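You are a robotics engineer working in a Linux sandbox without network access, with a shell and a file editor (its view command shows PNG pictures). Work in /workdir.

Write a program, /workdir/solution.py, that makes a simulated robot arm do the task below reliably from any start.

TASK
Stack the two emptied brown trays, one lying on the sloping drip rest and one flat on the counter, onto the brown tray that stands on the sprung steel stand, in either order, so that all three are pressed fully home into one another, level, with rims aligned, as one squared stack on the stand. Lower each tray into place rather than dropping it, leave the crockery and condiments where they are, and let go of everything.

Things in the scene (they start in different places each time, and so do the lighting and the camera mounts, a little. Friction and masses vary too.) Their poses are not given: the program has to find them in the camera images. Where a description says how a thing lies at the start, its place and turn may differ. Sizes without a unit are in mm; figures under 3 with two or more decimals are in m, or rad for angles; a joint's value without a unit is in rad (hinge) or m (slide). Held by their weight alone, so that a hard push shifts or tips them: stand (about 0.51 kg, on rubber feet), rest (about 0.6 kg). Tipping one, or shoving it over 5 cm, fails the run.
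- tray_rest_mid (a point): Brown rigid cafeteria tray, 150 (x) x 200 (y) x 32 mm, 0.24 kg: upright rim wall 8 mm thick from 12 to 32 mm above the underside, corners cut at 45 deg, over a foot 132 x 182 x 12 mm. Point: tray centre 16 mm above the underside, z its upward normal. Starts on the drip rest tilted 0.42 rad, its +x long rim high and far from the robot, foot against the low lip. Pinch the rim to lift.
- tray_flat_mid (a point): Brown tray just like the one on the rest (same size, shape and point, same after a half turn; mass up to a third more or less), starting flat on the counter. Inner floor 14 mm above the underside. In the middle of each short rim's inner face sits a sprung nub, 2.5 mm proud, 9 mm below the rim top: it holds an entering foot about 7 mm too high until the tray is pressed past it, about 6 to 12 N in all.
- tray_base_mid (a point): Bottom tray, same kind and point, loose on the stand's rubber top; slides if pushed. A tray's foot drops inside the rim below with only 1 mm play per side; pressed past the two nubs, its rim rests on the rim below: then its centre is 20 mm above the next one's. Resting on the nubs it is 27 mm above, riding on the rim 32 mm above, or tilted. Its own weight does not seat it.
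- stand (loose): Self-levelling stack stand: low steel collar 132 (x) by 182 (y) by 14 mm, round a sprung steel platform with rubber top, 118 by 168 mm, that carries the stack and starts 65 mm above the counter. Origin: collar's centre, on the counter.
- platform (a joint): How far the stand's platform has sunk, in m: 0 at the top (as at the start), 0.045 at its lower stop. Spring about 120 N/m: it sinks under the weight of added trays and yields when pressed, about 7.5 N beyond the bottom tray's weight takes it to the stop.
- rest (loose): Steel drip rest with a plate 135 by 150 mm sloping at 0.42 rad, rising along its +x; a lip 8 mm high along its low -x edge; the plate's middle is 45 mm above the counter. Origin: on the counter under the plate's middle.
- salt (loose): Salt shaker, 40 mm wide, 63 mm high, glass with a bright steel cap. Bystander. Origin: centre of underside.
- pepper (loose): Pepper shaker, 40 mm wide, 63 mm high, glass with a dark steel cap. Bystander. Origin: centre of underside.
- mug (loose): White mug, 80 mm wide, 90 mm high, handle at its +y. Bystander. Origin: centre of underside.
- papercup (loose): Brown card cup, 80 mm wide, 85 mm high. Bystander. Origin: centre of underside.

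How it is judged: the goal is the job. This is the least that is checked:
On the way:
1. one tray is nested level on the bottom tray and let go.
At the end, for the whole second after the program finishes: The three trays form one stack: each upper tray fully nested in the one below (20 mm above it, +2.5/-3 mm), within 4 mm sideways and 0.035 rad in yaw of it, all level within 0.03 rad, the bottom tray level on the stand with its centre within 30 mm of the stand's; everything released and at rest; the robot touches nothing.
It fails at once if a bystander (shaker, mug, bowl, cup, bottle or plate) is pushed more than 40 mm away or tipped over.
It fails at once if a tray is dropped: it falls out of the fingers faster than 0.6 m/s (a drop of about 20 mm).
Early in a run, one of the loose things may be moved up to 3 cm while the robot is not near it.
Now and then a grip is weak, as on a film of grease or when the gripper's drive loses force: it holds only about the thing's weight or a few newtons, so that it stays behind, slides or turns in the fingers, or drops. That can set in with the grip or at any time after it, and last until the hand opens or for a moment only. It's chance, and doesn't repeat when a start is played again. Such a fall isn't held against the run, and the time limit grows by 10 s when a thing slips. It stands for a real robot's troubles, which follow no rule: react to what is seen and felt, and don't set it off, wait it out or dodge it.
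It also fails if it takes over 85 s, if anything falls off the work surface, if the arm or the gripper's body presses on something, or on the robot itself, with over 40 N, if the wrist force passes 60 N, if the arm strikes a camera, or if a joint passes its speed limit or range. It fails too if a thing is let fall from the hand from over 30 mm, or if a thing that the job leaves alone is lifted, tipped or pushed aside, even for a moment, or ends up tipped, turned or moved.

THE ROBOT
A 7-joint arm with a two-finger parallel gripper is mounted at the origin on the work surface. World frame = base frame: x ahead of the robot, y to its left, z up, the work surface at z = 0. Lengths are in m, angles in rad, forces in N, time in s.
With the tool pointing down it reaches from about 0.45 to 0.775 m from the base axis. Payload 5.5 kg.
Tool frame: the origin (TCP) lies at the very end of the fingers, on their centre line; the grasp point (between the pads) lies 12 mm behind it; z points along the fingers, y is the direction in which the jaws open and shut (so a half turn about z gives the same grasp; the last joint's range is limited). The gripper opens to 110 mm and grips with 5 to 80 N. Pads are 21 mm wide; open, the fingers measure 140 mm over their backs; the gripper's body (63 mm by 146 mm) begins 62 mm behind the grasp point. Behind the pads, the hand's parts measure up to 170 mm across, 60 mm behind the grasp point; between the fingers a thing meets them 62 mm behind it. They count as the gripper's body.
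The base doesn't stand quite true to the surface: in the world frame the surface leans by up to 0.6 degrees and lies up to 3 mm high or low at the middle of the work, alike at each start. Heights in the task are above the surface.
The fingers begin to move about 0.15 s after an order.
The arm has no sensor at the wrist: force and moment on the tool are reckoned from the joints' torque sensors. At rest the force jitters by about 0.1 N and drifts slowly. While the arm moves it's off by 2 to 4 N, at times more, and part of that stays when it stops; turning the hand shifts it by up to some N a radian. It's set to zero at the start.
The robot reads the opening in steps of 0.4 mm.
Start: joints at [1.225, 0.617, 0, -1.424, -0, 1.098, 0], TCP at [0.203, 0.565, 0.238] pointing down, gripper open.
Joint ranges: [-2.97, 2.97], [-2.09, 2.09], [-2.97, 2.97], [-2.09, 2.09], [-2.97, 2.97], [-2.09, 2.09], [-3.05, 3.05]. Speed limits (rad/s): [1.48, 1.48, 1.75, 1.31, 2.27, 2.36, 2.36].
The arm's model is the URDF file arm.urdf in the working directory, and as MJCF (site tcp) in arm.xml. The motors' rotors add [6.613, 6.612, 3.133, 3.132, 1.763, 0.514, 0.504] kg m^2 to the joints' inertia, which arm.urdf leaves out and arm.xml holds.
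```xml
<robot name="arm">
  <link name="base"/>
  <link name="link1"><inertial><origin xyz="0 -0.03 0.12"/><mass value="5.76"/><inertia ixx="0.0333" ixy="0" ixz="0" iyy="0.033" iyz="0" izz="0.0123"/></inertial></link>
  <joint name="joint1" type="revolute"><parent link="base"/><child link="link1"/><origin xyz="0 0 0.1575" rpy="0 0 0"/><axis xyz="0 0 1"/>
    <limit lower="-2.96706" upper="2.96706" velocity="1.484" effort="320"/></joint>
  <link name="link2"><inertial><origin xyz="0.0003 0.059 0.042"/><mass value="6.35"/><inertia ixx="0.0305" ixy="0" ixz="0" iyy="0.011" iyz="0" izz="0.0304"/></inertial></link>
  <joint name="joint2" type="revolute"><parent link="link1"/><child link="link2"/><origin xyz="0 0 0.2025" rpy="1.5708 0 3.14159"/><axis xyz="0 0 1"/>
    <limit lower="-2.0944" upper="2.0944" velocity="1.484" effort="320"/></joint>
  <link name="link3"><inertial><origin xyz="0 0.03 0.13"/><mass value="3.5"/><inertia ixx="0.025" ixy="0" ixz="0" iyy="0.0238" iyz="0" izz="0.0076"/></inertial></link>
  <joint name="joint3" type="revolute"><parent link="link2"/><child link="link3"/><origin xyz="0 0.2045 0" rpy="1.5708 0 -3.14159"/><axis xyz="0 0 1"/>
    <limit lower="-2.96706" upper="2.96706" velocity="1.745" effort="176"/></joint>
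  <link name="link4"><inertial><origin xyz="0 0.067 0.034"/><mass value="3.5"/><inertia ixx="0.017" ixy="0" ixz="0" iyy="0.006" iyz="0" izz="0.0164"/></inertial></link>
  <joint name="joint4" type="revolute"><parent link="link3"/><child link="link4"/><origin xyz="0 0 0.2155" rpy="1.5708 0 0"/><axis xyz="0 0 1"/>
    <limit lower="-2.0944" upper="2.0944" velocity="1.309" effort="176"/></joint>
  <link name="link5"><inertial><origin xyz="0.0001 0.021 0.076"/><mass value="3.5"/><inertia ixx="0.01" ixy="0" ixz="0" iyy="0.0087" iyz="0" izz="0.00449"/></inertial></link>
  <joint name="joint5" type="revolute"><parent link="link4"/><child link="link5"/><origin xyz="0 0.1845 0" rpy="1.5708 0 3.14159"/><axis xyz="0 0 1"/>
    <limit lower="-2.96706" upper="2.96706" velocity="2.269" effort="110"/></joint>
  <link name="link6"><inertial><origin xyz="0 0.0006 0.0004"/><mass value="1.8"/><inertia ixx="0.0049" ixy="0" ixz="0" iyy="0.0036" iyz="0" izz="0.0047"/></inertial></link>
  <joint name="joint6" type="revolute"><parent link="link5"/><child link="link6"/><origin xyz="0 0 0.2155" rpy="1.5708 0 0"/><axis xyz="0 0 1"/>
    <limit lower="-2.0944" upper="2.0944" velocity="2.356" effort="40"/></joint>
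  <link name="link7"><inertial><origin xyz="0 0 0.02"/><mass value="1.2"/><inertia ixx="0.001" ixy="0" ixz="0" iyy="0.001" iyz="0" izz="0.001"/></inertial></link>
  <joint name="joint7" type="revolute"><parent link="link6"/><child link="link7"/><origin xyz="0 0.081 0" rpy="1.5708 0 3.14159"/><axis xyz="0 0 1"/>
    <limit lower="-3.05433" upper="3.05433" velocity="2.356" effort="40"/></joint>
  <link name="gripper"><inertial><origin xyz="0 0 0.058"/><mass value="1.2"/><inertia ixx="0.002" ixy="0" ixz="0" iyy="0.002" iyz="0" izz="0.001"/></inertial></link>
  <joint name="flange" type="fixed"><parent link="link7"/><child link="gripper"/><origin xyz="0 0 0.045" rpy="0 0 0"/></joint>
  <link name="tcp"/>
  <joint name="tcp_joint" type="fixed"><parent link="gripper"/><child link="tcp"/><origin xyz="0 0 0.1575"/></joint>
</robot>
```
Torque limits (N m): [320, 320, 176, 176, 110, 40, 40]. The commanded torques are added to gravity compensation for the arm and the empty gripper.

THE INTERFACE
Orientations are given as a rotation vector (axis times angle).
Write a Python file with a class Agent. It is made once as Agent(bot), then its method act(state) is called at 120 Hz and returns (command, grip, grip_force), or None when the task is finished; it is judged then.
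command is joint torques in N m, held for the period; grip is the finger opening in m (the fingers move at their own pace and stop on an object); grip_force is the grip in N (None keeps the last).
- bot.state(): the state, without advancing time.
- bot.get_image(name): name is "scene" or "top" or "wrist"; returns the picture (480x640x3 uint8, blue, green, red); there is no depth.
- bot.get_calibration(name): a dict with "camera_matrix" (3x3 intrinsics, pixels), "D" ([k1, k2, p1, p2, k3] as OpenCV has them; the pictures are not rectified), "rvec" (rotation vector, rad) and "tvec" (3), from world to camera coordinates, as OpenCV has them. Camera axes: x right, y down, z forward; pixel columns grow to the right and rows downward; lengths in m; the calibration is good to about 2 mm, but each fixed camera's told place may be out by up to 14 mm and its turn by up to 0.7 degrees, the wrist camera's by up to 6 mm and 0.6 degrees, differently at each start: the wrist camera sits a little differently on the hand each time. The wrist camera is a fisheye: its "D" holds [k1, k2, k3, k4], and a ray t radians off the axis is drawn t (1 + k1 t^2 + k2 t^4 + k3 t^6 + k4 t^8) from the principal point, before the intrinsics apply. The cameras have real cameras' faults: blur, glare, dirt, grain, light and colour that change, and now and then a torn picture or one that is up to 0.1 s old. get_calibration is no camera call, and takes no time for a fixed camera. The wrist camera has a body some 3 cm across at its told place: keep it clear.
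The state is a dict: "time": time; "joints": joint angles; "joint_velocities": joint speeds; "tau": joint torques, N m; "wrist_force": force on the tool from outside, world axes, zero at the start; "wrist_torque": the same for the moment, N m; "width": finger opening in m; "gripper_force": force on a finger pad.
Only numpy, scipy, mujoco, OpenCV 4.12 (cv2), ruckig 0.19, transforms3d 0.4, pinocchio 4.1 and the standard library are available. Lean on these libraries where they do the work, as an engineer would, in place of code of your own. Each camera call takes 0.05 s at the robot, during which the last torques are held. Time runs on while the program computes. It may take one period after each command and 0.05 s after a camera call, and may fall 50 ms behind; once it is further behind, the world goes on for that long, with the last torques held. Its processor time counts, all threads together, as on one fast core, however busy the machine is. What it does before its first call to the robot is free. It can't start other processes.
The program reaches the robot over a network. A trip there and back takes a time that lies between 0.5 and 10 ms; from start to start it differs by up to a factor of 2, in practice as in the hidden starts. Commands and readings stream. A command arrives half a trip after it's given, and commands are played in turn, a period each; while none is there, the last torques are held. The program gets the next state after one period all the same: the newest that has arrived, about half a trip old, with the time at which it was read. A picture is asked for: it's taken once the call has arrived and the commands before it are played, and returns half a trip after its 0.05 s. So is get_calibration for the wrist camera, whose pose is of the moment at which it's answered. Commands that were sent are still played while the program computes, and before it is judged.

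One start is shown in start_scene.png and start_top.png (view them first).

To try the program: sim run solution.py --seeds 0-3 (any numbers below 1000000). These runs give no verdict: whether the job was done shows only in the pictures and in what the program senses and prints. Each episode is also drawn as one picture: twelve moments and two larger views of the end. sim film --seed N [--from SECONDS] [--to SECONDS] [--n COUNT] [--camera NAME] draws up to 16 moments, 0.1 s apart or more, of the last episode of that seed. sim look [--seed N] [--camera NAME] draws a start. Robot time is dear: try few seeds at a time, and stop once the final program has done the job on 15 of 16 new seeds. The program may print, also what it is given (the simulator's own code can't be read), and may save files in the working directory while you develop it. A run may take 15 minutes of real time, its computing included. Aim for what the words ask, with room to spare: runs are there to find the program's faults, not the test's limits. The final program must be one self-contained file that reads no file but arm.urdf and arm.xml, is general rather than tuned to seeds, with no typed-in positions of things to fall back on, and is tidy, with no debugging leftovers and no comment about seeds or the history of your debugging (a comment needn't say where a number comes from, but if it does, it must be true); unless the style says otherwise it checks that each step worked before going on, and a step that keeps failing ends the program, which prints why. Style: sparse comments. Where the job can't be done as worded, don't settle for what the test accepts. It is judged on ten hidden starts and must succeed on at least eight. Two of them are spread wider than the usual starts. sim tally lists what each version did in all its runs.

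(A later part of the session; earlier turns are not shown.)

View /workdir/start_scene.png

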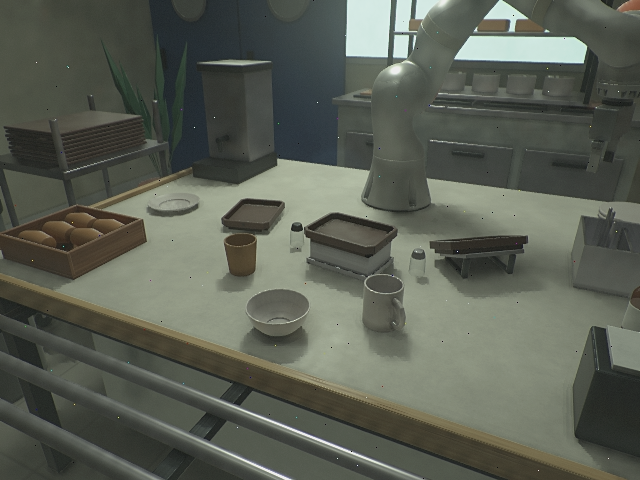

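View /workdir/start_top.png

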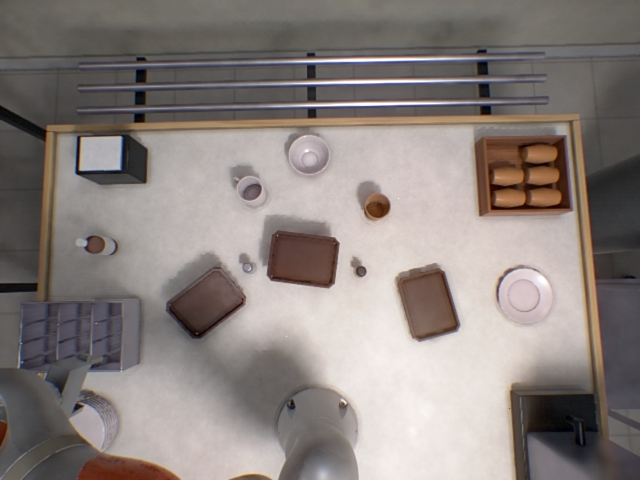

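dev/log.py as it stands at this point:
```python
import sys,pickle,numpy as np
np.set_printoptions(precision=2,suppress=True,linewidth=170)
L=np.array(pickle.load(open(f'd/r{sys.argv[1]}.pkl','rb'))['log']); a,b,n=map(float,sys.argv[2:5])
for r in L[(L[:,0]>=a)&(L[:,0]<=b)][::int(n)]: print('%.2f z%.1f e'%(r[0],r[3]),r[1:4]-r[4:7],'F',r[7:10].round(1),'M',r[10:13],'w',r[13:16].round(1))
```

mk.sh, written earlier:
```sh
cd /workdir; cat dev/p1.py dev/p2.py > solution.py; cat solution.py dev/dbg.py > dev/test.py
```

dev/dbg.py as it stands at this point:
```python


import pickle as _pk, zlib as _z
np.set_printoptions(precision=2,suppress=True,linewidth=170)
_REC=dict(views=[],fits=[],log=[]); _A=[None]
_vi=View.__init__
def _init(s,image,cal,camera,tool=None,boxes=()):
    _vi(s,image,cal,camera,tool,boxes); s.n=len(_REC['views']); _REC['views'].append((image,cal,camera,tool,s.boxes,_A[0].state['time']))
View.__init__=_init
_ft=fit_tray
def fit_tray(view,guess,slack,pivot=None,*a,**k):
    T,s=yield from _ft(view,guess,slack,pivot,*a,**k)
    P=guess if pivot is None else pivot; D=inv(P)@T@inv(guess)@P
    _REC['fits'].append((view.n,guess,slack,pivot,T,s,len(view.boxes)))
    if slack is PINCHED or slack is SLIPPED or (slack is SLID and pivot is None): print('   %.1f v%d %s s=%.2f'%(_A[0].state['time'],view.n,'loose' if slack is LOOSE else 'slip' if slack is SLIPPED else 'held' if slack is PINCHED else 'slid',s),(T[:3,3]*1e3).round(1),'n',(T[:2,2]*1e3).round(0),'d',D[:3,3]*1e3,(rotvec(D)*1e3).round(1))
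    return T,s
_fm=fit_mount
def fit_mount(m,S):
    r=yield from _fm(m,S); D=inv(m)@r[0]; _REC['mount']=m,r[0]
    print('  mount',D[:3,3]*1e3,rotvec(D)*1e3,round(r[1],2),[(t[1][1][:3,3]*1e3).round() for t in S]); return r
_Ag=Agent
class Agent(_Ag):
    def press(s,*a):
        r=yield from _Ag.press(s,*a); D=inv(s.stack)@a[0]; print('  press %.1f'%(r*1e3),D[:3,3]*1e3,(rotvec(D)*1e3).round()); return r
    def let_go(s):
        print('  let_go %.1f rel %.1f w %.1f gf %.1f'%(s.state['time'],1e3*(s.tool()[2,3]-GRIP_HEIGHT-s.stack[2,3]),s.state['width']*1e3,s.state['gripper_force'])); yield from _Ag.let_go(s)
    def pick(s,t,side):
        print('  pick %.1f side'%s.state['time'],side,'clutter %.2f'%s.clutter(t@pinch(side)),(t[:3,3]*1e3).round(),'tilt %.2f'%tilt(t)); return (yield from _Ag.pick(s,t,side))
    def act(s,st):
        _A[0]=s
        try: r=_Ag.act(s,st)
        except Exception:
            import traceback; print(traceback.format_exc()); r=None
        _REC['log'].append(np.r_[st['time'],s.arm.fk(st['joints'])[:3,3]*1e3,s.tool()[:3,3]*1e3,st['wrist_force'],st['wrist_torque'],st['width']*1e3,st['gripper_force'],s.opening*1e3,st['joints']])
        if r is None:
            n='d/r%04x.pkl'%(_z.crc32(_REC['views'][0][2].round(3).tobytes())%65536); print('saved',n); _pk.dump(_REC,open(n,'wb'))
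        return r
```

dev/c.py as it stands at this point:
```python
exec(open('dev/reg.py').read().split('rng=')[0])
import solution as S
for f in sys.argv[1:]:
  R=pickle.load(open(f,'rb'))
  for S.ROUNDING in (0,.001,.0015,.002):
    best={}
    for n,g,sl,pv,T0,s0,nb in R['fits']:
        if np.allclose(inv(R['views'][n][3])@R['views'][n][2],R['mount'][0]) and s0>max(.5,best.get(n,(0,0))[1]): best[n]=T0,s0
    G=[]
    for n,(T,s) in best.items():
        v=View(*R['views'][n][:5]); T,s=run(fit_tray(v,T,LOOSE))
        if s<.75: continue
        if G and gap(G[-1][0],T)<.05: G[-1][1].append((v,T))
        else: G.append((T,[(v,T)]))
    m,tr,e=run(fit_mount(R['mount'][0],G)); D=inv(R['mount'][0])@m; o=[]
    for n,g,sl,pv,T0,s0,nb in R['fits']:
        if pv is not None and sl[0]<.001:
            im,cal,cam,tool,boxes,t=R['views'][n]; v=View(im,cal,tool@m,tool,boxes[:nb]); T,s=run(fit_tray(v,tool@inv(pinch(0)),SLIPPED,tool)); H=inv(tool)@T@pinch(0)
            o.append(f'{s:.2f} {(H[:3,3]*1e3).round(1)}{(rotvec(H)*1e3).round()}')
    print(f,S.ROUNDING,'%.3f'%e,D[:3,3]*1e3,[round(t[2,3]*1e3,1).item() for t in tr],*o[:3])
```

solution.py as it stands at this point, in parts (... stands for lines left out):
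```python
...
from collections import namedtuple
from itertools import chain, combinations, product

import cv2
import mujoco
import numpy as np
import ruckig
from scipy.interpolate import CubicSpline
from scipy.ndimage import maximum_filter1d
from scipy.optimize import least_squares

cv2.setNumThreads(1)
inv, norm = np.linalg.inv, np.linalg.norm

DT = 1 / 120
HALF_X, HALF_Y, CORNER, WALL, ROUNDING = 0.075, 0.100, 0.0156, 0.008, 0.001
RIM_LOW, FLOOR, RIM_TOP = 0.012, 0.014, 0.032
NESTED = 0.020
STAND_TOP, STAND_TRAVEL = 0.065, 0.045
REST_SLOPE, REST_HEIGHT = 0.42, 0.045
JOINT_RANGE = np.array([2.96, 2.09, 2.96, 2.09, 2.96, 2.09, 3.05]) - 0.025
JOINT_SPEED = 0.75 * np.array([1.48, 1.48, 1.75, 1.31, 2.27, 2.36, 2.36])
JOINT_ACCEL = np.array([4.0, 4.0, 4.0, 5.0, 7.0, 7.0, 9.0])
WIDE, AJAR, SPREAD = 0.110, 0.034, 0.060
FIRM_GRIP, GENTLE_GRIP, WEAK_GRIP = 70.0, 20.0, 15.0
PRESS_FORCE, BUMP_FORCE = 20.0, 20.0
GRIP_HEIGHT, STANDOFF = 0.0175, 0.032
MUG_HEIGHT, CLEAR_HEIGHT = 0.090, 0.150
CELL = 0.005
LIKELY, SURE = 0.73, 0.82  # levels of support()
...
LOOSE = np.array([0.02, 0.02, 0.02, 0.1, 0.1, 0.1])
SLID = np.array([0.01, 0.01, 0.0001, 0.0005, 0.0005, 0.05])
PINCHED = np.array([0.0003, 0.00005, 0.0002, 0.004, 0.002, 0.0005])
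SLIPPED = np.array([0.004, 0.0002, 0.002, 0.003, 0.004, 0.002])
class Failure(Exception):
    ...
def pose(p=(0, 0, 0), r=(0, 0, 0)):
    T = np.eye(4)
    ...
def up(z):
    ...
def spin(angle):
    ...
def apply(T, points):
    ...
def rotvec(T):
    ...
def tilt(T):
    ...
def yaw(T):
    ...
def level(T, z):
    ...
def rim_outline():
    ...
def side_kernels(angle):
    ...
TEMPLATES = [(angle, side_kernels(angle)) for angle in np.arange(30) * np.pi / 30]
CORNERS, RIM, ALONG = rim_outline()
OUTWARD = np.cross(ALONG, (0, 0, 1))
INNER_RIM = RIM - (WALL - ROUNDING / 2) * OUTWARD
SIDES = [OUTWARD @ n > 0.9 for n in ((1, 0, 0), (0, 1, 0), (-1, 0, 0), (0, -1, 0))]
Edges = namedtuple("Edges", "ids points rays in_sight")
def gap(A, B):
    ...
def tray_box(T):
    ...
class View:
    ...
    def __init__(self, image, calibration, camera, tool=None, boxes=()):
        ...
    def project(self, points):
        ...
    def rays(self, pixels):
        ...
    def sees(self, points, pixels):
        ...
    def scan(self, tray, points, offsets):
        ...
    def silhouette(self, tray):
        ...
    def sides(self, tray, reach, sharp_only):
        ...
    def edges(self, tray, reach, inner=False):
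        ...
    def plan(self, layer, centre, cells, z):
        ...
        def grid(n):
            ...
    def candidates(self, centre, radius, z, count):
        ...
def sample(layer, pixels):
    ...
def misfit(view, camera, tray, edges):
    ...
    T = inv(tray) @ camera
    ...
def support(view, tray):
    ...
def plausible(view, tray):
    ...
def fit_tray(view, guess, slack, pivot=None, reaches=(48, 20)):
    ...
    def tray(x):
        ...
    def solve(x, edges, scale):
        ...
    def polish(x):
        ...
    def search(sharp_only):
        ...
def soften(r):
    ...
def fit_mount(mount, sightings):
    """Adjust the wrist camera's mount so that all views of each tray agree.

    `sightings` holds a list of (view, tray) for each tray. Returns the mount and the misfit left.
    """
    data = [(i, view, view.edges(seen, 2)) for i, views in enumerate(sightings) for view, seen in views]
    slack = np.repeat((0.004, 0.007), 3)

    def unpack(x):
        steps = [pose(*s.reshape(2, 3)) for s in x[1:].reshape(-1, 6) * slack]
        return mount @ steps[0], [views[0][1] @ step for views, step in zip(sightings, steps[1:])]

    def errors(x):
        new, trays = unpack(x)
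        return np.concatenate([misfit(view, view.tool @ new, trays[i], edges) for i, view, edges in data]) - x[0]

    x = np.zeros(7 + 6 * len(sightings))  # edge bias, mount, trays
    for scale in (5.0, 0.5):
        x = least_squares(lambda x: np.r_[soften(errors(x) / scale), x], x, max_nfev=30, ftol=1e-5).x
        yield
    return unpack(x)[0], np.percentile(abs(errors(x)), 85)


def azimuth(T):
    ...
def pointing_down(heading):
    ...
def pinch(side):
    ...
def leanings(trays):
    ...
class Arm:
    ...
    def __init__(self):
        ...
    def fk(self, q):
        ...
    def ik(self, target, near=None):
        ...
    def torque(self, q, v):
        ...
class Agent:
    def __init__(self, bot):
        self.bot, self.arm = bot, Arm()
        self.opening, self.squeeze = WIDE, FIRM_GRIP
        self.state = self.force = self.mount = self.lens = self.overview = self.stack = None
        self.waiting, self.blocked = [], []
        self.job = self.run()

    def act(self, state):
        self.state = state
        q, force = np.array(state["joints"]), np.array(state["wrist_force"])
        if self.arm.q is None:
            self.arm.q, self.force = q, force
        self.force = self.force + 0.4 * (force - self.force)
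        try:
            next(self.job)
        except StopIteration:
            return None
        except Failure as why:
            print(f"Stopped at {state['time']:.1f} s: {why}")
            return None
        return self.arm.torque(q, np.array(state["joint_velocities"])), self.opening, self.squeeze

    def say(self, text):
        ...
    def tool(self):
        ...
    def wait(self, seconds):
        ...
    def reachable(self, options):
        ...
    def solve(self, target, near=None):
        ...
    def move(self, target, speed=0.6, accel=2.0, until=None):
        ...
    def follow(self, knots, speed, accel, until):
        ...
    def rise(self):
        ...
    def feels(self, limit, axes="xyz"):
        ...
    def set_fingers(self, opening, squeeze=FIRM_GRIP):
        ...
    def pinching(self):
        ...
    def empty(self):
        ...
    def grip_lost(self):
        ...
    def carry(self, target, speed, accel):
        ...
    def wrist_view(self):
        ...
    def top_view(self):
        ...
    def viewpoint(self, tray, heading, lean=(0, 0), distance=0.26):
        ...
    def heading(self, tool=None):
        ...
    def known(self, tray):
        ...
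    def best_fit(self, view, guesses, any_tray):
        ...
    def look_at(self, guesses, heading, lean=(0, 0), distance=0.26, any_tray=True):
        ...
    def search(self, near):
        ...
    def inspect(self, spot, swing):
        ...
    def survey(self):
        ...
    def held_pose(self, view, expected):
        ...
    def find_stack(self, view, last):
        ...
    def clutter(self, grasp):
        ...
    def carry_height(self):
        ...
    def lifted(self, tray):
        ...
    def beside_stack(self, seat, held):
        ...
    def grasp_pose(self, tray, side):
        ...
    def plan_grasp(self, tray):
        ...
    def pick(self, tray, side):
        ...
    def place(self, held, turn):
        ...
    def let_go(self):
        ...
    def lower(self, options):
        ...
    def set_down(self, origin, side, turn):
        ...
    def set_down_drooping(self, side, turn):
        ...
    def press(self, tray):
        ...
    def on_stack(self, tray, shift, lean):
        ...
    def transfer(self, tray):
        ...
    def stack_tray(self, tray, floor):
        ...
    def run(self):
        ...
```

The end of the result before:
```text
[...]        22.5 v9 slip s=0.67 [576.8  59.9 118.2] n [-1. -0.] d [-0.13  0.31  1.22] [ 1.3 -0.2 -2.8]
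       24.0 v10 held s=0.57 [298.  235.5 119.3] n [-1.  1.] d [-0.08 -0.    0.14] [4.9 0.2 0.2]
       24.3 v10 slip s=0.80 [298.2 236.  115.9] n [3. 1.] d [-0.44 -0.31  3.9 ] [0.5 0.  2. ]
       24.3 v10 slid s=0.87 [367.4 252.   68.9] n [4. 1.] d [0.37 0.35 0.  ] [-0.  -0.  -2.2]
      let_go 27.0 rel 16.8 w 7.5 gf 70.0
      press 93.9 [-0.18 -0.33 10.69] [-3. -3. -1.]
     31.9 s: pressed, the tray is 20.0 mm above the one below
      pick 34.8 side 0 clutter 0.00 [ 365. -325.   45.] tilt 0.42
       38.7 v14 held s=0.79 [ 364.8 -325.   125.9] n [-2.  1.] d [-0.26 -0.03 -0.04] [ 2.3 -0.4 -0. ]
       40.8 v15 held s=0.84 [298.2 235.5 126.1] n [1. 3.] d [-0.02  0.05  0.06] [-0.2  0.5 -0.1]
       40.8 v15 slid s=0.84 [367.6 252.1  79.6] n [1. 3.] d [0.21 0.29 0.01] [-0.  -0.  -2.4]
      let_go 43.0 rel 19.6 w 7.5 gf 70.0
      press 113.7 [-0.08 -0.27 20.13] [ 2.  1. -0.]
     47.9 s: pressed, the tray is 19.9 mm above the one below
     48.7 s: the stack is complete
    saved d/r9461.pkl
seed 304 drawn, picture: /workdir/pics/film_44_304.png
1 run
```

```bash
cd /workdir; python3 - <<'E'
import pickle,cv2,numpy as np,glob
out=[]
for f in sorted(glob.glob('d/r*.pkl')):
    R=pickle.load(open(f,'rb')); N=sorted({x[0] for x in R['fits'] if x[2][1]<1e-3})
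    for a in N:
        if a+1 in N:
            A,B=(cv2.cvtColor(R['views'][i][0],6) for i in (a,a+1))
            E=[np.clip(cv2.morphologyEx(x,cv2.MORPH_GRADIENT,np.ones((2,2)))*10.,0,255).astype('f4') for x in (A,B)]
            print(f,a,np.round(cv2.phaseCorrelate(E[0][60:220,:100].copy(),E[1][60:220,:100].copy())[0],2))
            if '9461' in f: out.append(cv2.resize(np.dstack([E[0],E[0],E[1]])[:420,:450].astype('u1'),None,fx=2,fy=2))
cv2.imwrite('m.png',np.hstack(out))
E
python3 dev/log.py 9461 20.6 27.2 24
```

View /workdir/m.png

```text
d/r0652.pkl 9 [-0.28 -0.04]
d/r0652.pkl 14 [0.29 0.11]
d/r06e0.pkl 9 [ 0.13 -0.01]
d/r06e0.pkl 14 [ 0.15 -0.15]
d/r1168.pkl 9 [0.11 0.03]
d/r1168.pkl 14 [-0.17 -0.25]
d/r29b1.pkl 9 [-0.12  0.2 ]
d/r82d1.pkl 9 [-0.36 -0.4 ]
d/r82d1.pkl 14 [0.02 0.04]
d/r9461.pkl 9 [-0.09  0.12]
d/r9461.pkl 14 [0.08 0.16]
d/rb87b.pkl 11 [-0.06 -0.03]
d/rb87b.pkl 16 [-0.51 -0.16]
d/rd870.pkl 9 [-0.05  0.05]
d/rd870.pkl 14 [-0.23 -0.17]
d/rd9b1.pkl 9 [0.03 0.68]
d/rd9b1.pkl 14 [ 0.01 -0.01]
d/rd9b1.pkl 19 [ 0.55 -0.37]
d/rd9b1.pkl 24 [ 0.07 -0.06]
d/rda63.pkl 14 [-0.33  0.5 ]
d/rda63.pkl 19 [0.   0.01]
d/rda8d.pkl 9 [-0.09 -0.31]
d/rda8d.pkl 14 [-0.19 -0.18]
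d/re0e1.pkl 9 [-0.06 -0.11]
d/re0e1.pkl 17 [ 0.03 -0.17]
d/re2ef.pkl 10 [ 0.1  -0.07]
d/re2ef.pkl 15 [0.07 0.04]
d/rec4c.pkl 13 [-0.02 -0.03]
d/rf878.pkl 12 [ 0.25 -0.1 ]
d/rf878.pkl 17 [-0.21 -0.09]
20.60 z20.2 e [0.03 0.02 0.02] F [ 1.1 -0.7  0.2] M [-0.06 -0.08  0.01] w [33.9  0.  34. ]
20.80 z20.1 e [ 0.   -0.01 -0.03] F [ 0.6 -0.7 -0. ] M [-0.05 -0.03 -0.03] w [32.3  0.   0. ]
21.00 z20.1 e [-0.02 -0.03 -0.02] F [ 0.6 -1.9 -0.1] M [-0.16 -0.04 -0.03] w [ 7.5 70.   0. ]
21.20 z25.0 e [-0.01 -0.02 -0.18] F [ 1.6 -0.9 -4.6] M [-0.08 -0.26 -0.01] w [ 7.9 32.4  0. ]
21.40 z58.3 e [ 0.07  0.01 -0.06] F [ 0.4 -1.5 -4.8] M [-0.11 -0.25 -0.05] w [ 7.5 70.1  0. ]
21.60 z107.1 e [ 0.03 -0.    0.  ] F [ 0.9 -0.8 -2.6] M [-0.03 -0.23 -0.01] w [ 7.5 70.1  0. ]
21.80 z134.6 e [-0.05 -0.   -0.01] F [ 0.2 -1.6 -1.5] M [-0.08 -0.21 -0.08] w [ 7.5 70.1  0. ]
22.00 z137.0 e [-0.05 -0.03 -0.01] F [ 0.8 -1.4 -4.1] M [-0.09 -0.24 -0.04] w [ 7.5 70.1  0. ]
22.25 z137.0 e [-0.03  0.   -0.01] F [ 1.  -0.5 -4.5] M [-0.03 -0.26  0.02] w [ 7.5 70.1  0. ]
22.45 z137.0 e [ 0.01 -0.    0.03] F [ 0.9 -0.6 -4.7] M [-0.01 -0.23  0.01] w [ 7.5 70.1  0. ]
22.65 z137.1 e [ 0.1  -0.02  0.04] F [ 3.2 -4.1 -3.4] M [-0.29 -0.46 -0.03] w [ 7.5 70.1  0. ]
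22.85 z137.3 e [0.02 0.08 0.02] F [ 2.5 -2.  -3.6] M [-0.09 -0.4  -0.04] w [ 7.5 70.1  0. ]
23.05 z137.5 e [0.01 0.01 0.  ] F [ 2.3 -1.1 -3.7] M [-0.05 -0.37 -0.04] w [ 7.5 70.1  0. ]
23.25 z137.9 e [ 0.04 -0.06  0.  ] F [ 1.5  0.2 -3. ] M [ 0.03 -0.33 -0.02] w [ 7.5 70.1  0. ]
23.45 z138.2 e [-0.1  -0.02  0.01] F [-1.5 -0.6 -2.7] M [ 0.01 -0.11 -0.06] w [ 7.5 70.1  0. ]
23.65 z138.3 e [-0.07 -0.04 -0.01] F [-1.  -1.3 -3.5] M [-0.04 -0.1  -0.05] w [ 7.5 70.1  0. ]
23.85 z138.3 e [-0.01  0.04  0.01] F [ 1.4 -2.2 -3.1] M [-0.12 -0.32 -0.05] w [ 7.5 70.1  0. ]
24.10 z138.3 e [-0.02  0.04  0.01] F [ 1.7 -2.1 -3.1] M [-0.1  -0.35 -0.07] w [ 7.5 70.1  0. ]
24.30 z138.3 e [ 0.02 -0.01  0.02] F [ 1.8 -2.7 -3.2] M [-0.15 -0.33 -0.07] w [ 7.5 70.1  0. ]
24.50 z137.5 e [-0.04 -0.04  0.  ] F [-0.9 -2.3 -3.1] M [-0.15 -0.13 -0.06] w [ 7.5 70.1  0. ]
24.70 z133.3 e [ 0.04  0.04 -0.  ] F [-0.2 -1.  -3.4] M [-0.04 -0.22 -0.05] w [ 7.5 70.1  0. ]
24.90 z129.7 e [0.08 0.01 0.03] F [ 1.7 -1.7 -2.9] M [-0.09 -0.43 -0.08] w [ 7.5 70.1  0. ]
25.10 z129.3 e [-0.02 -0.01 -0.02] F [-0.3 -1.5 -3.6] M [-0.07 -0.23 -0.06] w [ 7.5 70.1  0. ]
25.30 z128.9 e [ 0. -0. -0.] F [ 0.9 -1.5 -3.4] M [-0.08 -0.27 -0.07] w [ 7.5 70.1  0. ]
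25.50 z126.0 e [ 0. -0. -0.] F [ 1.9 -1.2 -1.3] M [-0.07 -0.4  -0.02] w [ 7.5 70.1  0. ]
25.70 z123.0 e [-0.01 -0.01 -0.01] F [ 0.5 -1.4 -2.7] M [-0.06 -0.28 -0.04] w [ 7.5 70.1  0. ]
25.90 z120.0 e [-0.1   0.    0.01] F [ 0.9 -0.4 -2.2] M [-0.02 -0.28  0.01] w [ 7.5 70.1  0. ]
26.10 z117.0 e [-0.04 -0.02 -0.01] F [ 0.3 -1.5 -1.8] M [-0.08 -0.22 -0.02] w [ 7.5 70.   0. ]
26.30 z114.1 e [ 0.08 -0.02  0.09] F [ 1.5 -1.9  0. ] M [-0.17 -0.23 -0.02] w [ 7.5 70.   0. ]
26.50 z111.0 e [0.06 0.03 0.04] F [ 1.4 -2.5 -0. ] M [-0.18 -0.22 -0.04] w [ 7.5 70.   0. ]
26.70 z108.0 e [0.05 0.04 0.04] F [ 1.2 -1.6  0.6] M [-0.17 -0.19 -0.  ] w [ 7.5 70.   0. ]
26.90 z105.0 e [-0.14  0.   -0.01] F [ 0.3 -1.5  0.3] M [-0.15  0.05 -0.03] w [ 7.5 70.   0. ]
27.10 z103.2 e [-0.03  0.02 -0.01] F [ 0.3 -1.   0.2] M [ 0.02 -0.01 -0.02] w [ 7.5 70.  34. ]
```

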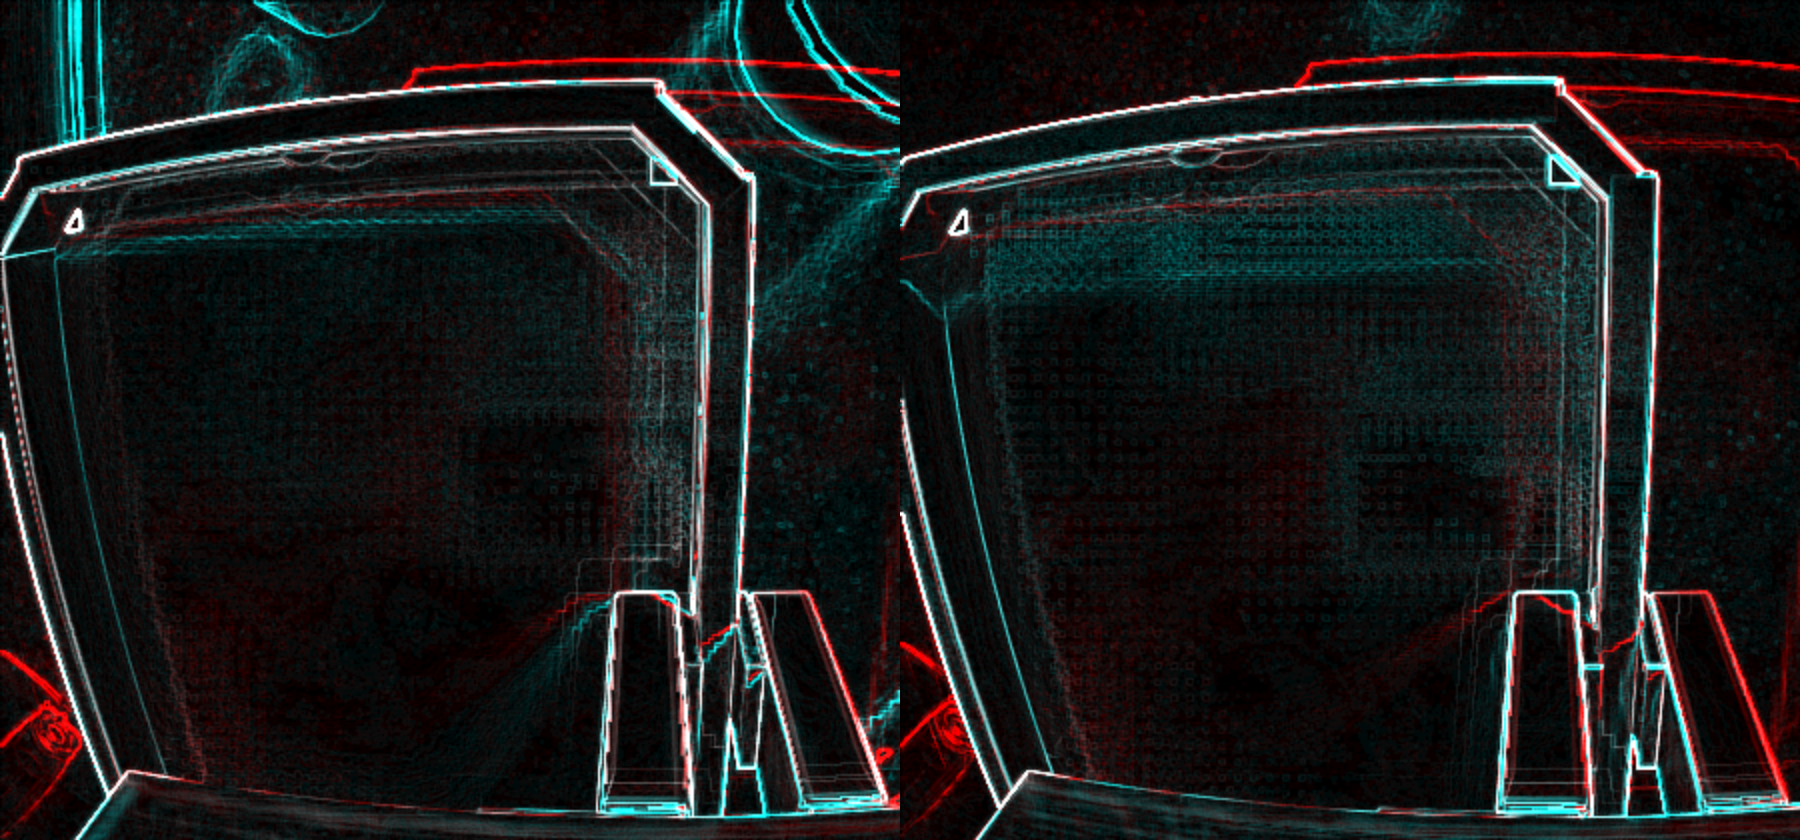

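```bash
cd /workdir; for s in 400-403 404-407; do sim run solution.py --seeds $s | grep -v drawn | sed 's/peaks (.*limit)//' | tee o.txt; grep -q Stopped o.txt && break; done
```

```text
seed 400: ran (49.86 s, 0.59 s of it while the program computed)
  : {'wrist_N': 20.37, 'joint_speed': 0.75}
  printed:
     31.4 s: pressed, the tray is 20.0 mm above the one below
     47.7 s: pressed, the tray is 20.0 mm above the one below
     48.6 s: the stack is complete
seed 401: ran (51.55 s, 0.4 s of it while the program computed)
  : {'wrist_N': 21.5, 'joint_speed': 0.75}
  printed:
     32.8 s: pressed, the tray is 20.0 mm above the one below
     49.3 s: pressed, the tray is 20.1 mm above the one below
     50.2 s: the stack is complete
seed 402: ran (50.18 s, 0.51 s of it while the program computed)
  : {'wrist_N': 20.6, 'joint_speed': 0.75}
  printed:
     32.3 s: pressed, the tray is 20.0 mm above the one below
     48.0 s: pressed, the tray is 19.7 mm above the one below
     48.9 s: the stack is complete
seed 403: ran (62.04 s, 0.64 s of it while the program computed)
  : {'wrist_N': 21.22, 'joint_speed': 0.75}
  printed:
     36.4 s: pressed, the tray is 20.0 mm above the one below
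     41.7 s: the tray is not held or seen well enough to place
     45.5 s: the tray is not home; taking it anew
     59.9 s: pressed, the tray is 20.1 mm above the one below
     60.7 s: the stack is complete
4 run
seed 404: ran (52.82 s, 0.44 s of it while the program computed)
  : {'wrist_N': 20.61, 'joint_speed': 0.75}
  printed:
     34.9 s: pressed, the tray is 20.0 mm above the one below
     50.7 s: pressed, the tray is 19.9 mm above the one below
     51.5 s: the stack is complete
seed 405: ran (50.13 s, 0.47 s of it while the program computed)
  : {'wrist_N': 19.77, 'joint_speed': 0.75}
  printed:
     31.6 s: pressed, the tray is 20.0 mm above the one below
     48.0 s: pressed, the tray is 20.0 mm above the one below
     48.8 s: the stack is complete
seed 406: ran (49.05 s, 0.38 s of it while the program computed)
  : {'wrist_N': 20.77, 'joint_speed': 0.75}
  printed:
     31.0 s: pressed, the tray is 20.0 mm above the one below
     46.9 s: pressed, the tray is 20.0 mm above the one below
     47.8 s: the stack is complete
seed 407: ran (50.16 s, 0.47 s of it while the program computed)
  : {'wrist_N': 21.02, 'joint_speed': 0.75}
  printed:
     32.6 s: pressed, the tray is 20.0 mm above the one below
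     48.0 s: pressed, the tray is 19.9 mm above the one below
     48.9 s: the stack is complete
4 run
```

```bash
cd /workdir; for s in 408-411 412-415; do sim run solution.py --seeds $s | grep -v drawn | sed 's/peaks (.*limit)//' | tee o.txt; grep -q Stopped o.txt && break; done
```

```text
seed 408: ran (50.12 s, 0.43 s of it while the program computed)
  : {'wrist_N': 21.83, 'joint_speed': 0.75}
  printed:
     31.6 s: pressed, the tray is 20.0 mm above the one below
     48.0 s: pressed, the tray is 19.9 mm above the one below
     48.8 s: the stack is complete
seed 409: ran (51.84 s, 0.43 s of it while the program computed)
  : {'wrist_N': 20.61, 'joint_speed': 0.75}
  printed:
     33.8 s: pressed, the tray is 20.0 mm above the one below
     49.7 s: pressed, the tray is 20.4 mm above the one below
     50.5 s: the stack is complete
seed 410: ran (52.93 s, 0.68 s of it while the program computed)
  : {'wrist_N': 21.69, 'joint_speed': 0.75}
  printed:
     34.2 s: pressed, the tray is 20.0 mm above the one below
     50.8 s: pressed, the tray is 19.9 mm above the one below
     51.6 s: the stack is complete
seed 411: ran (53.22 s, 0.44 s of it while the program computed)
  : {'wrist_N': 19.8, 'joint_speed': 0.75}
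  printed:
     35.0 s: pressed, the tray is 20.0 mm above the one below
     51.0 s: pressed, the tray is 19.9 mm above the one below
     51.9 s: the stack is complete
4 run
seed 412: ran (52.62 s, 0.45 s of it while the program computed)
  : {'wrist_N': 20.74, 'joint_speed': 0.75}
  printed:
     32.7 s: pressed, the tray is 20.0 mm above the one below
     50.5 s: pressed, the tray is 20.0 mm above the one below
     51.3 s: the stack is complete
seed 413: ran (54.85 s, 0.44 s of it while the program computed)
  : {'wrist_N': 21.41, 'joint_speed': 0.75}
  printed:
     32.9 s: pressed, the tray is 20.0 mm above the one below
     52.7 s: pressed, the tray is 19.9 mm above the one below
     53.5 s: the stack is complete
seed 414: ran (14.13 s, 0.75 s of it while the program computed)
  : {'wrist_N': 26.0, 'joint_speed': 0.75}
  printed:
    Stopped at 12.8 s: the hand ran into something
seed 415: ran (49.88 s, 0.49 s of it while the program computed)
  : {'wrist_N': 20.01, 'joint_speed': 0.75}
  printed:
     32.5 s: pressed, the tray is 20.0 mm above the one below
     47.7 s: pressed, the tray is 20.0 mm above the one below
     48.6 s: the stack is complete
4 run
```

```bash
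cd /workdir; cp solution.py dev/final_a.py; p=$(sim film --seed 414 --from 10.5 --to 12.9 --n 9 --camera scene | awk '{print $2}'); python3 -c "
import cv2,glob,numpy as np
cv2.imwrite('m.png',np.vstack([cv2.imread(glob.glob('pics/film_*_414.png')[0]),cv2.imread('$p')]))"
```

View /workdir/m.png

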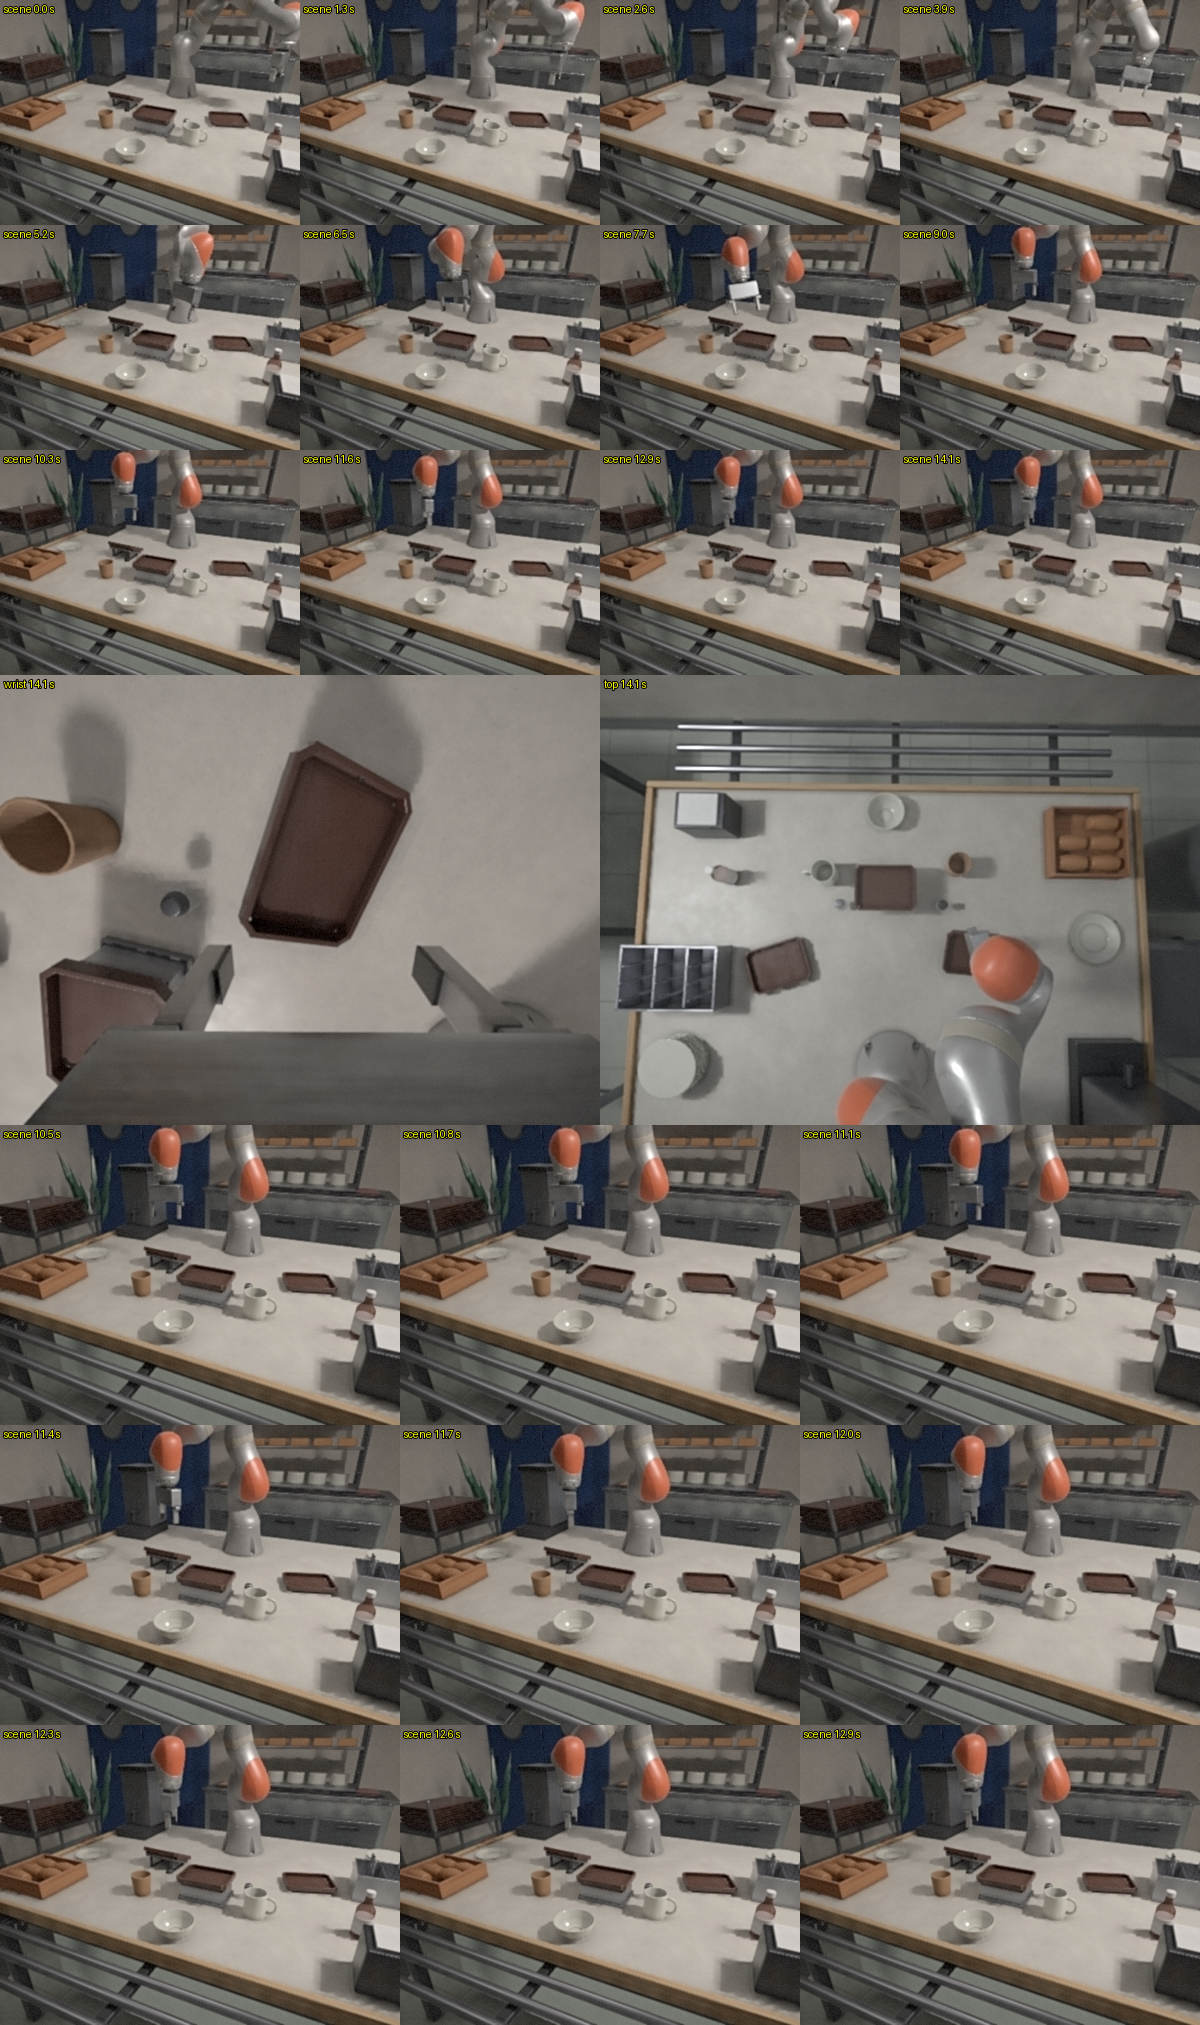

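```bash
cd /workdir; sed "s/try: r=_Ag.act(s,st)/try: r=_Ag.act(s,st) if st['time']<14 else None/" dev/test.py > dev/test_short.py; sim run dev/test_short.py --seeds 414 | tee o.txt; python3 - <<'E'
import pickle,numpy as np,re
np.set_printoptions(precision=3,suppress=True,linewidth=170)
L=np.array(pickle.load(open(re.search(r'd/r.*pkl',open('o.txt').read())[0],'rb'))['log'])
for i in np.flatnonzero(np.diff(L[:,0])>.08): print(L[i,0],L[i+1,0]-L[i,0],L[i+1,1:4]-L[i+1,4:7],abs(L[i:i+20,7:10]).max(),L[i:i+20,19].min())
E
```

```text
seed 414: ran (14.44 s, 0.73 s of it while the program computed)
  peaks (forces smoothed over 0.04 s; joint_speed as a share of its limit): {'wrist_N': 45.39, 'joint_speed': 0.87}
  printed:
      mount [ 1.75 -2.42 -0.81] [ 2.72 -3.39 -1.4 ] 2.13 [array([332., 385.,   3.]), array([589.,  25.,  66.]), array([ 388., -264.,   45.])]
      mount [ 1.8  -2.99  0.57] [ 1.03 -3.79 -1.24] 20.63 [array([332., 385.,   3.]), array([589.,  25.,  66.])]
      mount [-3.08 -2.47  6.31] [9.91 8.5  2.23] 16.82 [array([332., 385.,   3.]), array([ 388., -264.,   45.])]
      mount [ 1.66 -2.44 -1.06] [ 2.48 -3.14 -1.14] 0.38 [array([589.,  25.,  66.]), array([ 388., -264.,   45.])]
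    Stopped at 13.1 s: the hand ran into something
    saved d/reb44.pkl
seed 414 drawn, picture: /workdir/pics/film_61_414.png
1 run
0.75 0.08330000000000004 [-0.13   0.049 -0.053] 4.81186975101752 -1.4451524547586192
12.6583 0.1166999999999998 [-0.406  0.257 -0.805] 102.64798247606929 -1.9754875571664055
12.7833 0.09999999999999964 [ 1.13  -0.621  2.461] 102.64798247606929 -1.9754875571664055
12.8833 0.10839999999999961 [ 5.395 -2.842 11.683] 102.64798247606929 -1.9754875571664055
13.0083 0.09999999999999964 [-14.994   7.057 -30.13 ] 102.64798247606929 -1.9754875571664055
```

```bash
cd /workdir; python3 - <<'E'
exec(open('dev/ed.py').read())
p1.cut("    for scale in (5.0, 0.5):","    return unpack(x)[0]",'''    for scale in (20, 10, 5, 2, 1, 0.5, 0.5, 0.5):  # one Gauss-Newton step at a time, so that the servo keeps running
        error, J = errors(x), approx_fprime(x, errors, 1e-4)
        weighted = J.T / (scale ** 2 + error ** 2)
        x = x - np.linalg.solve(weighted @ J + np.eye(len(x)), weighted @ error + x)
        yield
''')
p1.rep("import least_squares","import approx_fprime, least_squares")
p1.rep("product\n","product\nfrom time import process_time\n")
p2.rep("        self.job = self.run()\n","        self.job, self.behind = self.run(), 0.0\n")
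p2.rep('''        try:
            next(self.job)
''','''        began = process_time()
        try:
            if self.behind < 2 * DT or self.arm.v.any():  # at rest, catch up before computing more
                next(self.job)
''')
p2.rep("        return self.arm.torque(","        self.behind = max(self.behind + process_time() - began - 0.8 * DT, 0)\n        return self.arm.torque(")
E
sh dev/mk.sh; cat > dev/cmp.py <<'E'
exec(open('dev/reg.py').read().split('rng=')[0])
sys.path.insert(0,'dev'); import final_a as O
for f in sorted(glob.glob('d/r*.pkl')):
    R=pickle.load(open(f,'rb'))
    if 'mount' not in R: continue
    V=[]
    for n in range(1,9):
        F=[x for x in R['fits'] if x[0]==n and x[5]>.73]
        if F: V.append((View(*R['views'][n][:5]),max(F,key=lambda x:x[5])[4]))
    S=[V[i:i+2] for i in (0,2,4)]
    if any(len(s)<2 or gap(s[0][1],s[1][1])>.06 for s in S): continue
    o=[]
    for s in (S,S[1:]):
        t=time.time(); a,e=run(fit_mount(R['mount'][0],s)); t=time.time()-t; b,e2=run(O.fit_mount(R['mount'][0],s)); o.append('%.2f %.2f d=%.2fmm %.0fms/step |'%(e,e2,norm(a[:3,3]-b[:3,3])*1e3,t*125))
    print(f,*o)
E
OMP_NUM_THREADS=1 python3 dev/cmp.py; sim run dev/test.py --seeds 414; python3 -c "
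import pickle,numpy as np
L=np.array(pickle.load(open('d/reb44.pkl','rb'))['log']); print(np.sort(np.diff(L[:,0]))[-5:], abs(L[:,1:4]-L[:,4:7]).max())"
```

```text
d/r0652.pkl 0.27 0.27 d=0.01mm 10ms/step | 0.23 0.23 d=0.00mm 5ms/step |
d/r06e0.pkl 2.06 2.62 d=0.84mm 11ms/step | 0.23 0.23 d=0.00mm 5ms/step |
d/r1168.pkl 0.27 0.27 d=0.01mm 9ms/step | 0.25 0.25 d=0.00mm 5ms/step |
d/r29b1.pkl 0.31 0.31 d=0.01mm 9ms/step | 0.28 0.28 d=0.01mm 5ms/step |
d/r82d1.pkl 1.96 4.41 d=4.42mm 10ms/step | 0.34 0.33 d=0.26mm 5ms/step |
d/r9461.pkl 0.36 0.36 d=0.02mm 10ms/step | 0.40 0.40 d=0.03mm 6ms/step |
d/rd870.pkl 0.23 0.23 d=0.00mm 10ms/step | 0.21 0.21 d=0.00mm 5ms/step |
d/rd9b1.pkl 0.25 0.25 d=0.01mm 10ms/step | 0.27 0.26 d=0.01mm 5ms/step |
d/rda63.pkl 0.27 0.27 d=0.01mm 10ms/step | 0.31 0.31 d=0.01mm 5ms/step |
d/rda8d.pkl 0.24 0.24 d=0.00mm 10ms/step | 0.25 0.26 d=0.01mm 5ms/step |
d/re0e1.pkl 0.29 0.29 d=0.01mm 9ms/step | 0.29 0.29 d=0.00mm 5ms/step |
d/re2ef.pkl 0.24 0.24 d=0.00mm 9ms/step | 0.22 0.22 d=0.00mm 5ms/step |
d/reb44.pkl 1.27 2.13 d=1.59mm 10ms/step | 0.49 0.38 d=1.52mm 5ms/step |
d/rec4c.pkl 0.31 0.31 d=0.01mm 9ms/step | 0.29 0.29 d=0.01mm 5ms/step |
d/rf878.pkl 0.32 0.31 d=0.16mm 9ms/step | 0.34 0.34 d=0.10mm 6ms/step |
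seed 414: stopped at 85.00 s: out of time (85.0 s)
  peaks (forces smoothed over 0.04 s; joint_speed as a share of its limit): {'wrist_N': 20.34, 'joint_speed': 0.75}
  printed:
      mount [ 0.41 -1.66 -0.32] [ 5.24 -0.06 -1.23] 1.96 [array([332., 385.,   3.]), array([589.,  25.,  66.]), array([ 388., -264.,   45.])]
      mount [ 1.7  -2.99  1.34] [ 1.19 -3.78 -1.71] 20.27 [array([332., 385.,   3.]), array([589.,  25.,  66.])]
      mount [-3.25 -3.63  9.06] [9.13 8.81 1.95] 15.27 [array([332., 385.,   3.]), array([ 388., -264.,   45.])]
      mount [ 0.32 -1.77 -0.91] [ 4.57  0.23 -0.96] 0.44 [array([589.,  25.,  66.]), array([ 388., -264.,   45.])]
      press 72.6 [0. 0. 0.] [0. 0. 0.]
      pick 22.0 side 0 clutter 0.13 [334. 384.   4.] tilt 0.01
       25.3 v9 held s=0.45 [334.2 384.  118.7] n [-1. -0.] d [0.04 0.   0.06] [1.4 0.1 0.1]
       25.6 v9 slip s=0.48 [334.  384.  118.5] n [0. 1.] d [0.02 0.13 0.45] [-0.4  0.4  0.4]
       27.3 v10 held s=0.39 [522.4  14.7 118.4] n [-8.  1.] d [-0.11  0.01 -0.01] [ 0.8  0.  -0.2]
       27.6 v10 slip s=0.45 [522.2  14.8 118.2] n [-8.  1.] d [-0.32  0.14  0.17] [ 0.4  0.2 -2.2]
       27.6 v10 slid s=0.96 [591.1  26.   67.1] n [-7.  1.] d [-1.16 -1.01  0.  ] [ 0.  -0.  -4.4]
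       28.1 v11 held s=0.41 [521.1  14.  128.4] n [-8.  1.] d [-0.09  0.01 -0.  ] [ 0.7  0.1 -0.1]
       28.4 v11 slip s=0.46 [520.9  14.1 128.1] n [-8.  1.] d [-0.24  0.23  0.26] [ 0.4  0.2 -1.5]
       28.5 v11 slid s=0.92 [591.2  26.   67.1] n [-7.  1.] d [ 0.05 -0.06 -0.  ] [ 0.  -0.   0.1]
       29.0 v12 held s=0.40 [521.1  14.  138.4] n [-8.  1.] d [-0.09  0.01 -0.  ] [ 0.7  0.1 -0.1]
       29.3 v12 slip s=0.47 [520.9  14.  138.2] n [-7.  1.] d [-0.22  0.2   0.25] [ 0.2  0.2 -1.2]
       29.4 v12 slid s=0.96 [591.3  26.   67.1] n [-7.  1.] d [ 0.06  0.03 -0.  ] [ 0.  -0.   0.5]
     29.4 s: the tray is not held or seen well enough to place
      let_go 33.7 rel -62.8 w 7.5 gf 70.0
     41.0 s: the tray is not home; taking it anew
      pick 42.2 side 0 clutter 0.14 [333. 384.   4.] tilt 0.01
       45.5 v15 held s=0.45 [333.3 383.9 118.7] n [-2. -1.] d [0.07 0.01 0.07] [2.1 0.1 0.1]
       45.8 v15 slip s=0.48 [333.2 383.9 118.5] n [0. 0.] d [0.14 0.04 0.44] [-0.3  0.   1.3]
       47.4 v16 held s=0.40 [522.4  14.7 118.4] n [-8.  1.] d [-0.1   0.02 -0.02] [ 1.   0.1 -0.2]
       47.7 v16 slip s=0.47 [522.2  14.8 118.3] n [-8.  1.] d [-0.39  0.13  0.15] [ 0.7  0.3 -3. ]
       47.8 v16 slid s=0.96 [591.1  26.   67.1] n [-7.  1.] d [-1.16 -1.01  0.  ] [ 0.  -0.  -4.4]
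       48.3 v17 held s=0.40 [521.1  14.  128.4] n [-8.  1.] d [-0.09  0.01 -0.01] [ 0.8  0.1 -0.2]
       48.6 v17 slip s=0.46 [520.9  14.1 128.3] n [-8.  2.] d [-0.35  0.16  0.18] [ 0.7  0.4 -2.7]
       48.6 v17 slid s=0.94 [591.2  25.9  67.1] n [-7.  1.] d [ 0.05 -0.07 -0.  ] [ 0.  -0.   0.1]
       49.2 v18 held s=0.42 [521.1  14.  138.4] n [-8.  1.] d [-0.11  0.02 -0.02] [ 1.   0.1 -0.2]
       49.5 v18 slip s=0.47 [521.   14.  138.3] n [-8.  1.] d [-0.34  0.13  0.17] [ 0.5  0.3 -2.5]
       49.5 v18 slid s=0.95 [591.3  26.   67.1] n [-7.  1.] d [ 0.07  0.06 -0.  ] [ 0.  -0.   0.4]
     49.5 s: the tray is not held or seen well enough to place
      let_go 53.9 rel -62.6 w 7.5 gf 70.0
     61.5 s: the tray is not home; taking it anew
      pick 62.7 side 0 clutter 0.14 [332. 384.   4.] tilt 0.01
       66.0 v21 held s=0.45 [332.5 383.8 118.7] n [-2. -1.] d [ 0.18 -0.01  0.07] [2.1 0.  0.2]
       66.2 v21 slip s=0.44 [332.6 383.9 118.7] n [-0. -0.] d [ 0.23 -0.16  0.18] [ 0.3 -0.4  0.9]
       67.8 v22 held s=0.40 [522.4  14.7 118.4] n [-8.  1.] d [-0.08  0.    0.01] [ 0.6  0.1 -0. ]
       68.0 v22 slip s=0.45 [522.3  14.7 118.3] n [-7.  1.] d [-0.15  0.12  0.21] [ 0.   0.3 -0.7]
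       68.0 v22 slid s=0.93 [591.1  26.   67.1] n [-7.  1.] d [-1.16 -1.03  0.  ] [ 0.  -0.  -4.4]
       68.6 v23 held s=0.40 [521.1  14.  128.4] n [-8.  1.] d [-0.07  0.01  0.01] [ 0.6  0.1 -0. ]
       68.9 v23 slip s=0.45 [520.8  14.  128.1] n [-7.  2.] d [-0.17  0.31  0.38] [ 0.   0.4 -0.7]
       68.9 v23 slid s=0.96 [591.2  26.   67.1] n [-7.  1.] d [ 0.04 -0.02 -0.  ] [ 0.  -0.   0.3]
       69.5 v24 held s=0.43 [521.1  14.  138.4] n [-8.  1.] d [-0.09  0.01 -0.  ] [ 0.7  0.1 -0.1]
       69.6 v24 slip s=0.45 [520.9  14.  138.2] n [-7.  1.] d [-0.21  0.18  0.23] [ 0.2  0.3 -1.2]
       69.6 v24 slid s=0.94 [591.2  26.   67.1] n [-7.  1.] d [0.04 0.02 0.  ] [ 0.  -0.   0.2]
     69.6 s: the tray is not held or seen well enough to place
      let_go 74.0 rel -62.6 w 7.5 gf 70.0
     81.2 s: the tray is not home; taking it anew
      pick 82.4 side 0 clutter 0.14 [332. 384.   4.] tilt 0.01
seed 414 drawn, picture: /workdir/pics/film_62_414.png
1 run
[0.0833 0.1    0.1    0.1084 0.1167] 41.31267497480795
```

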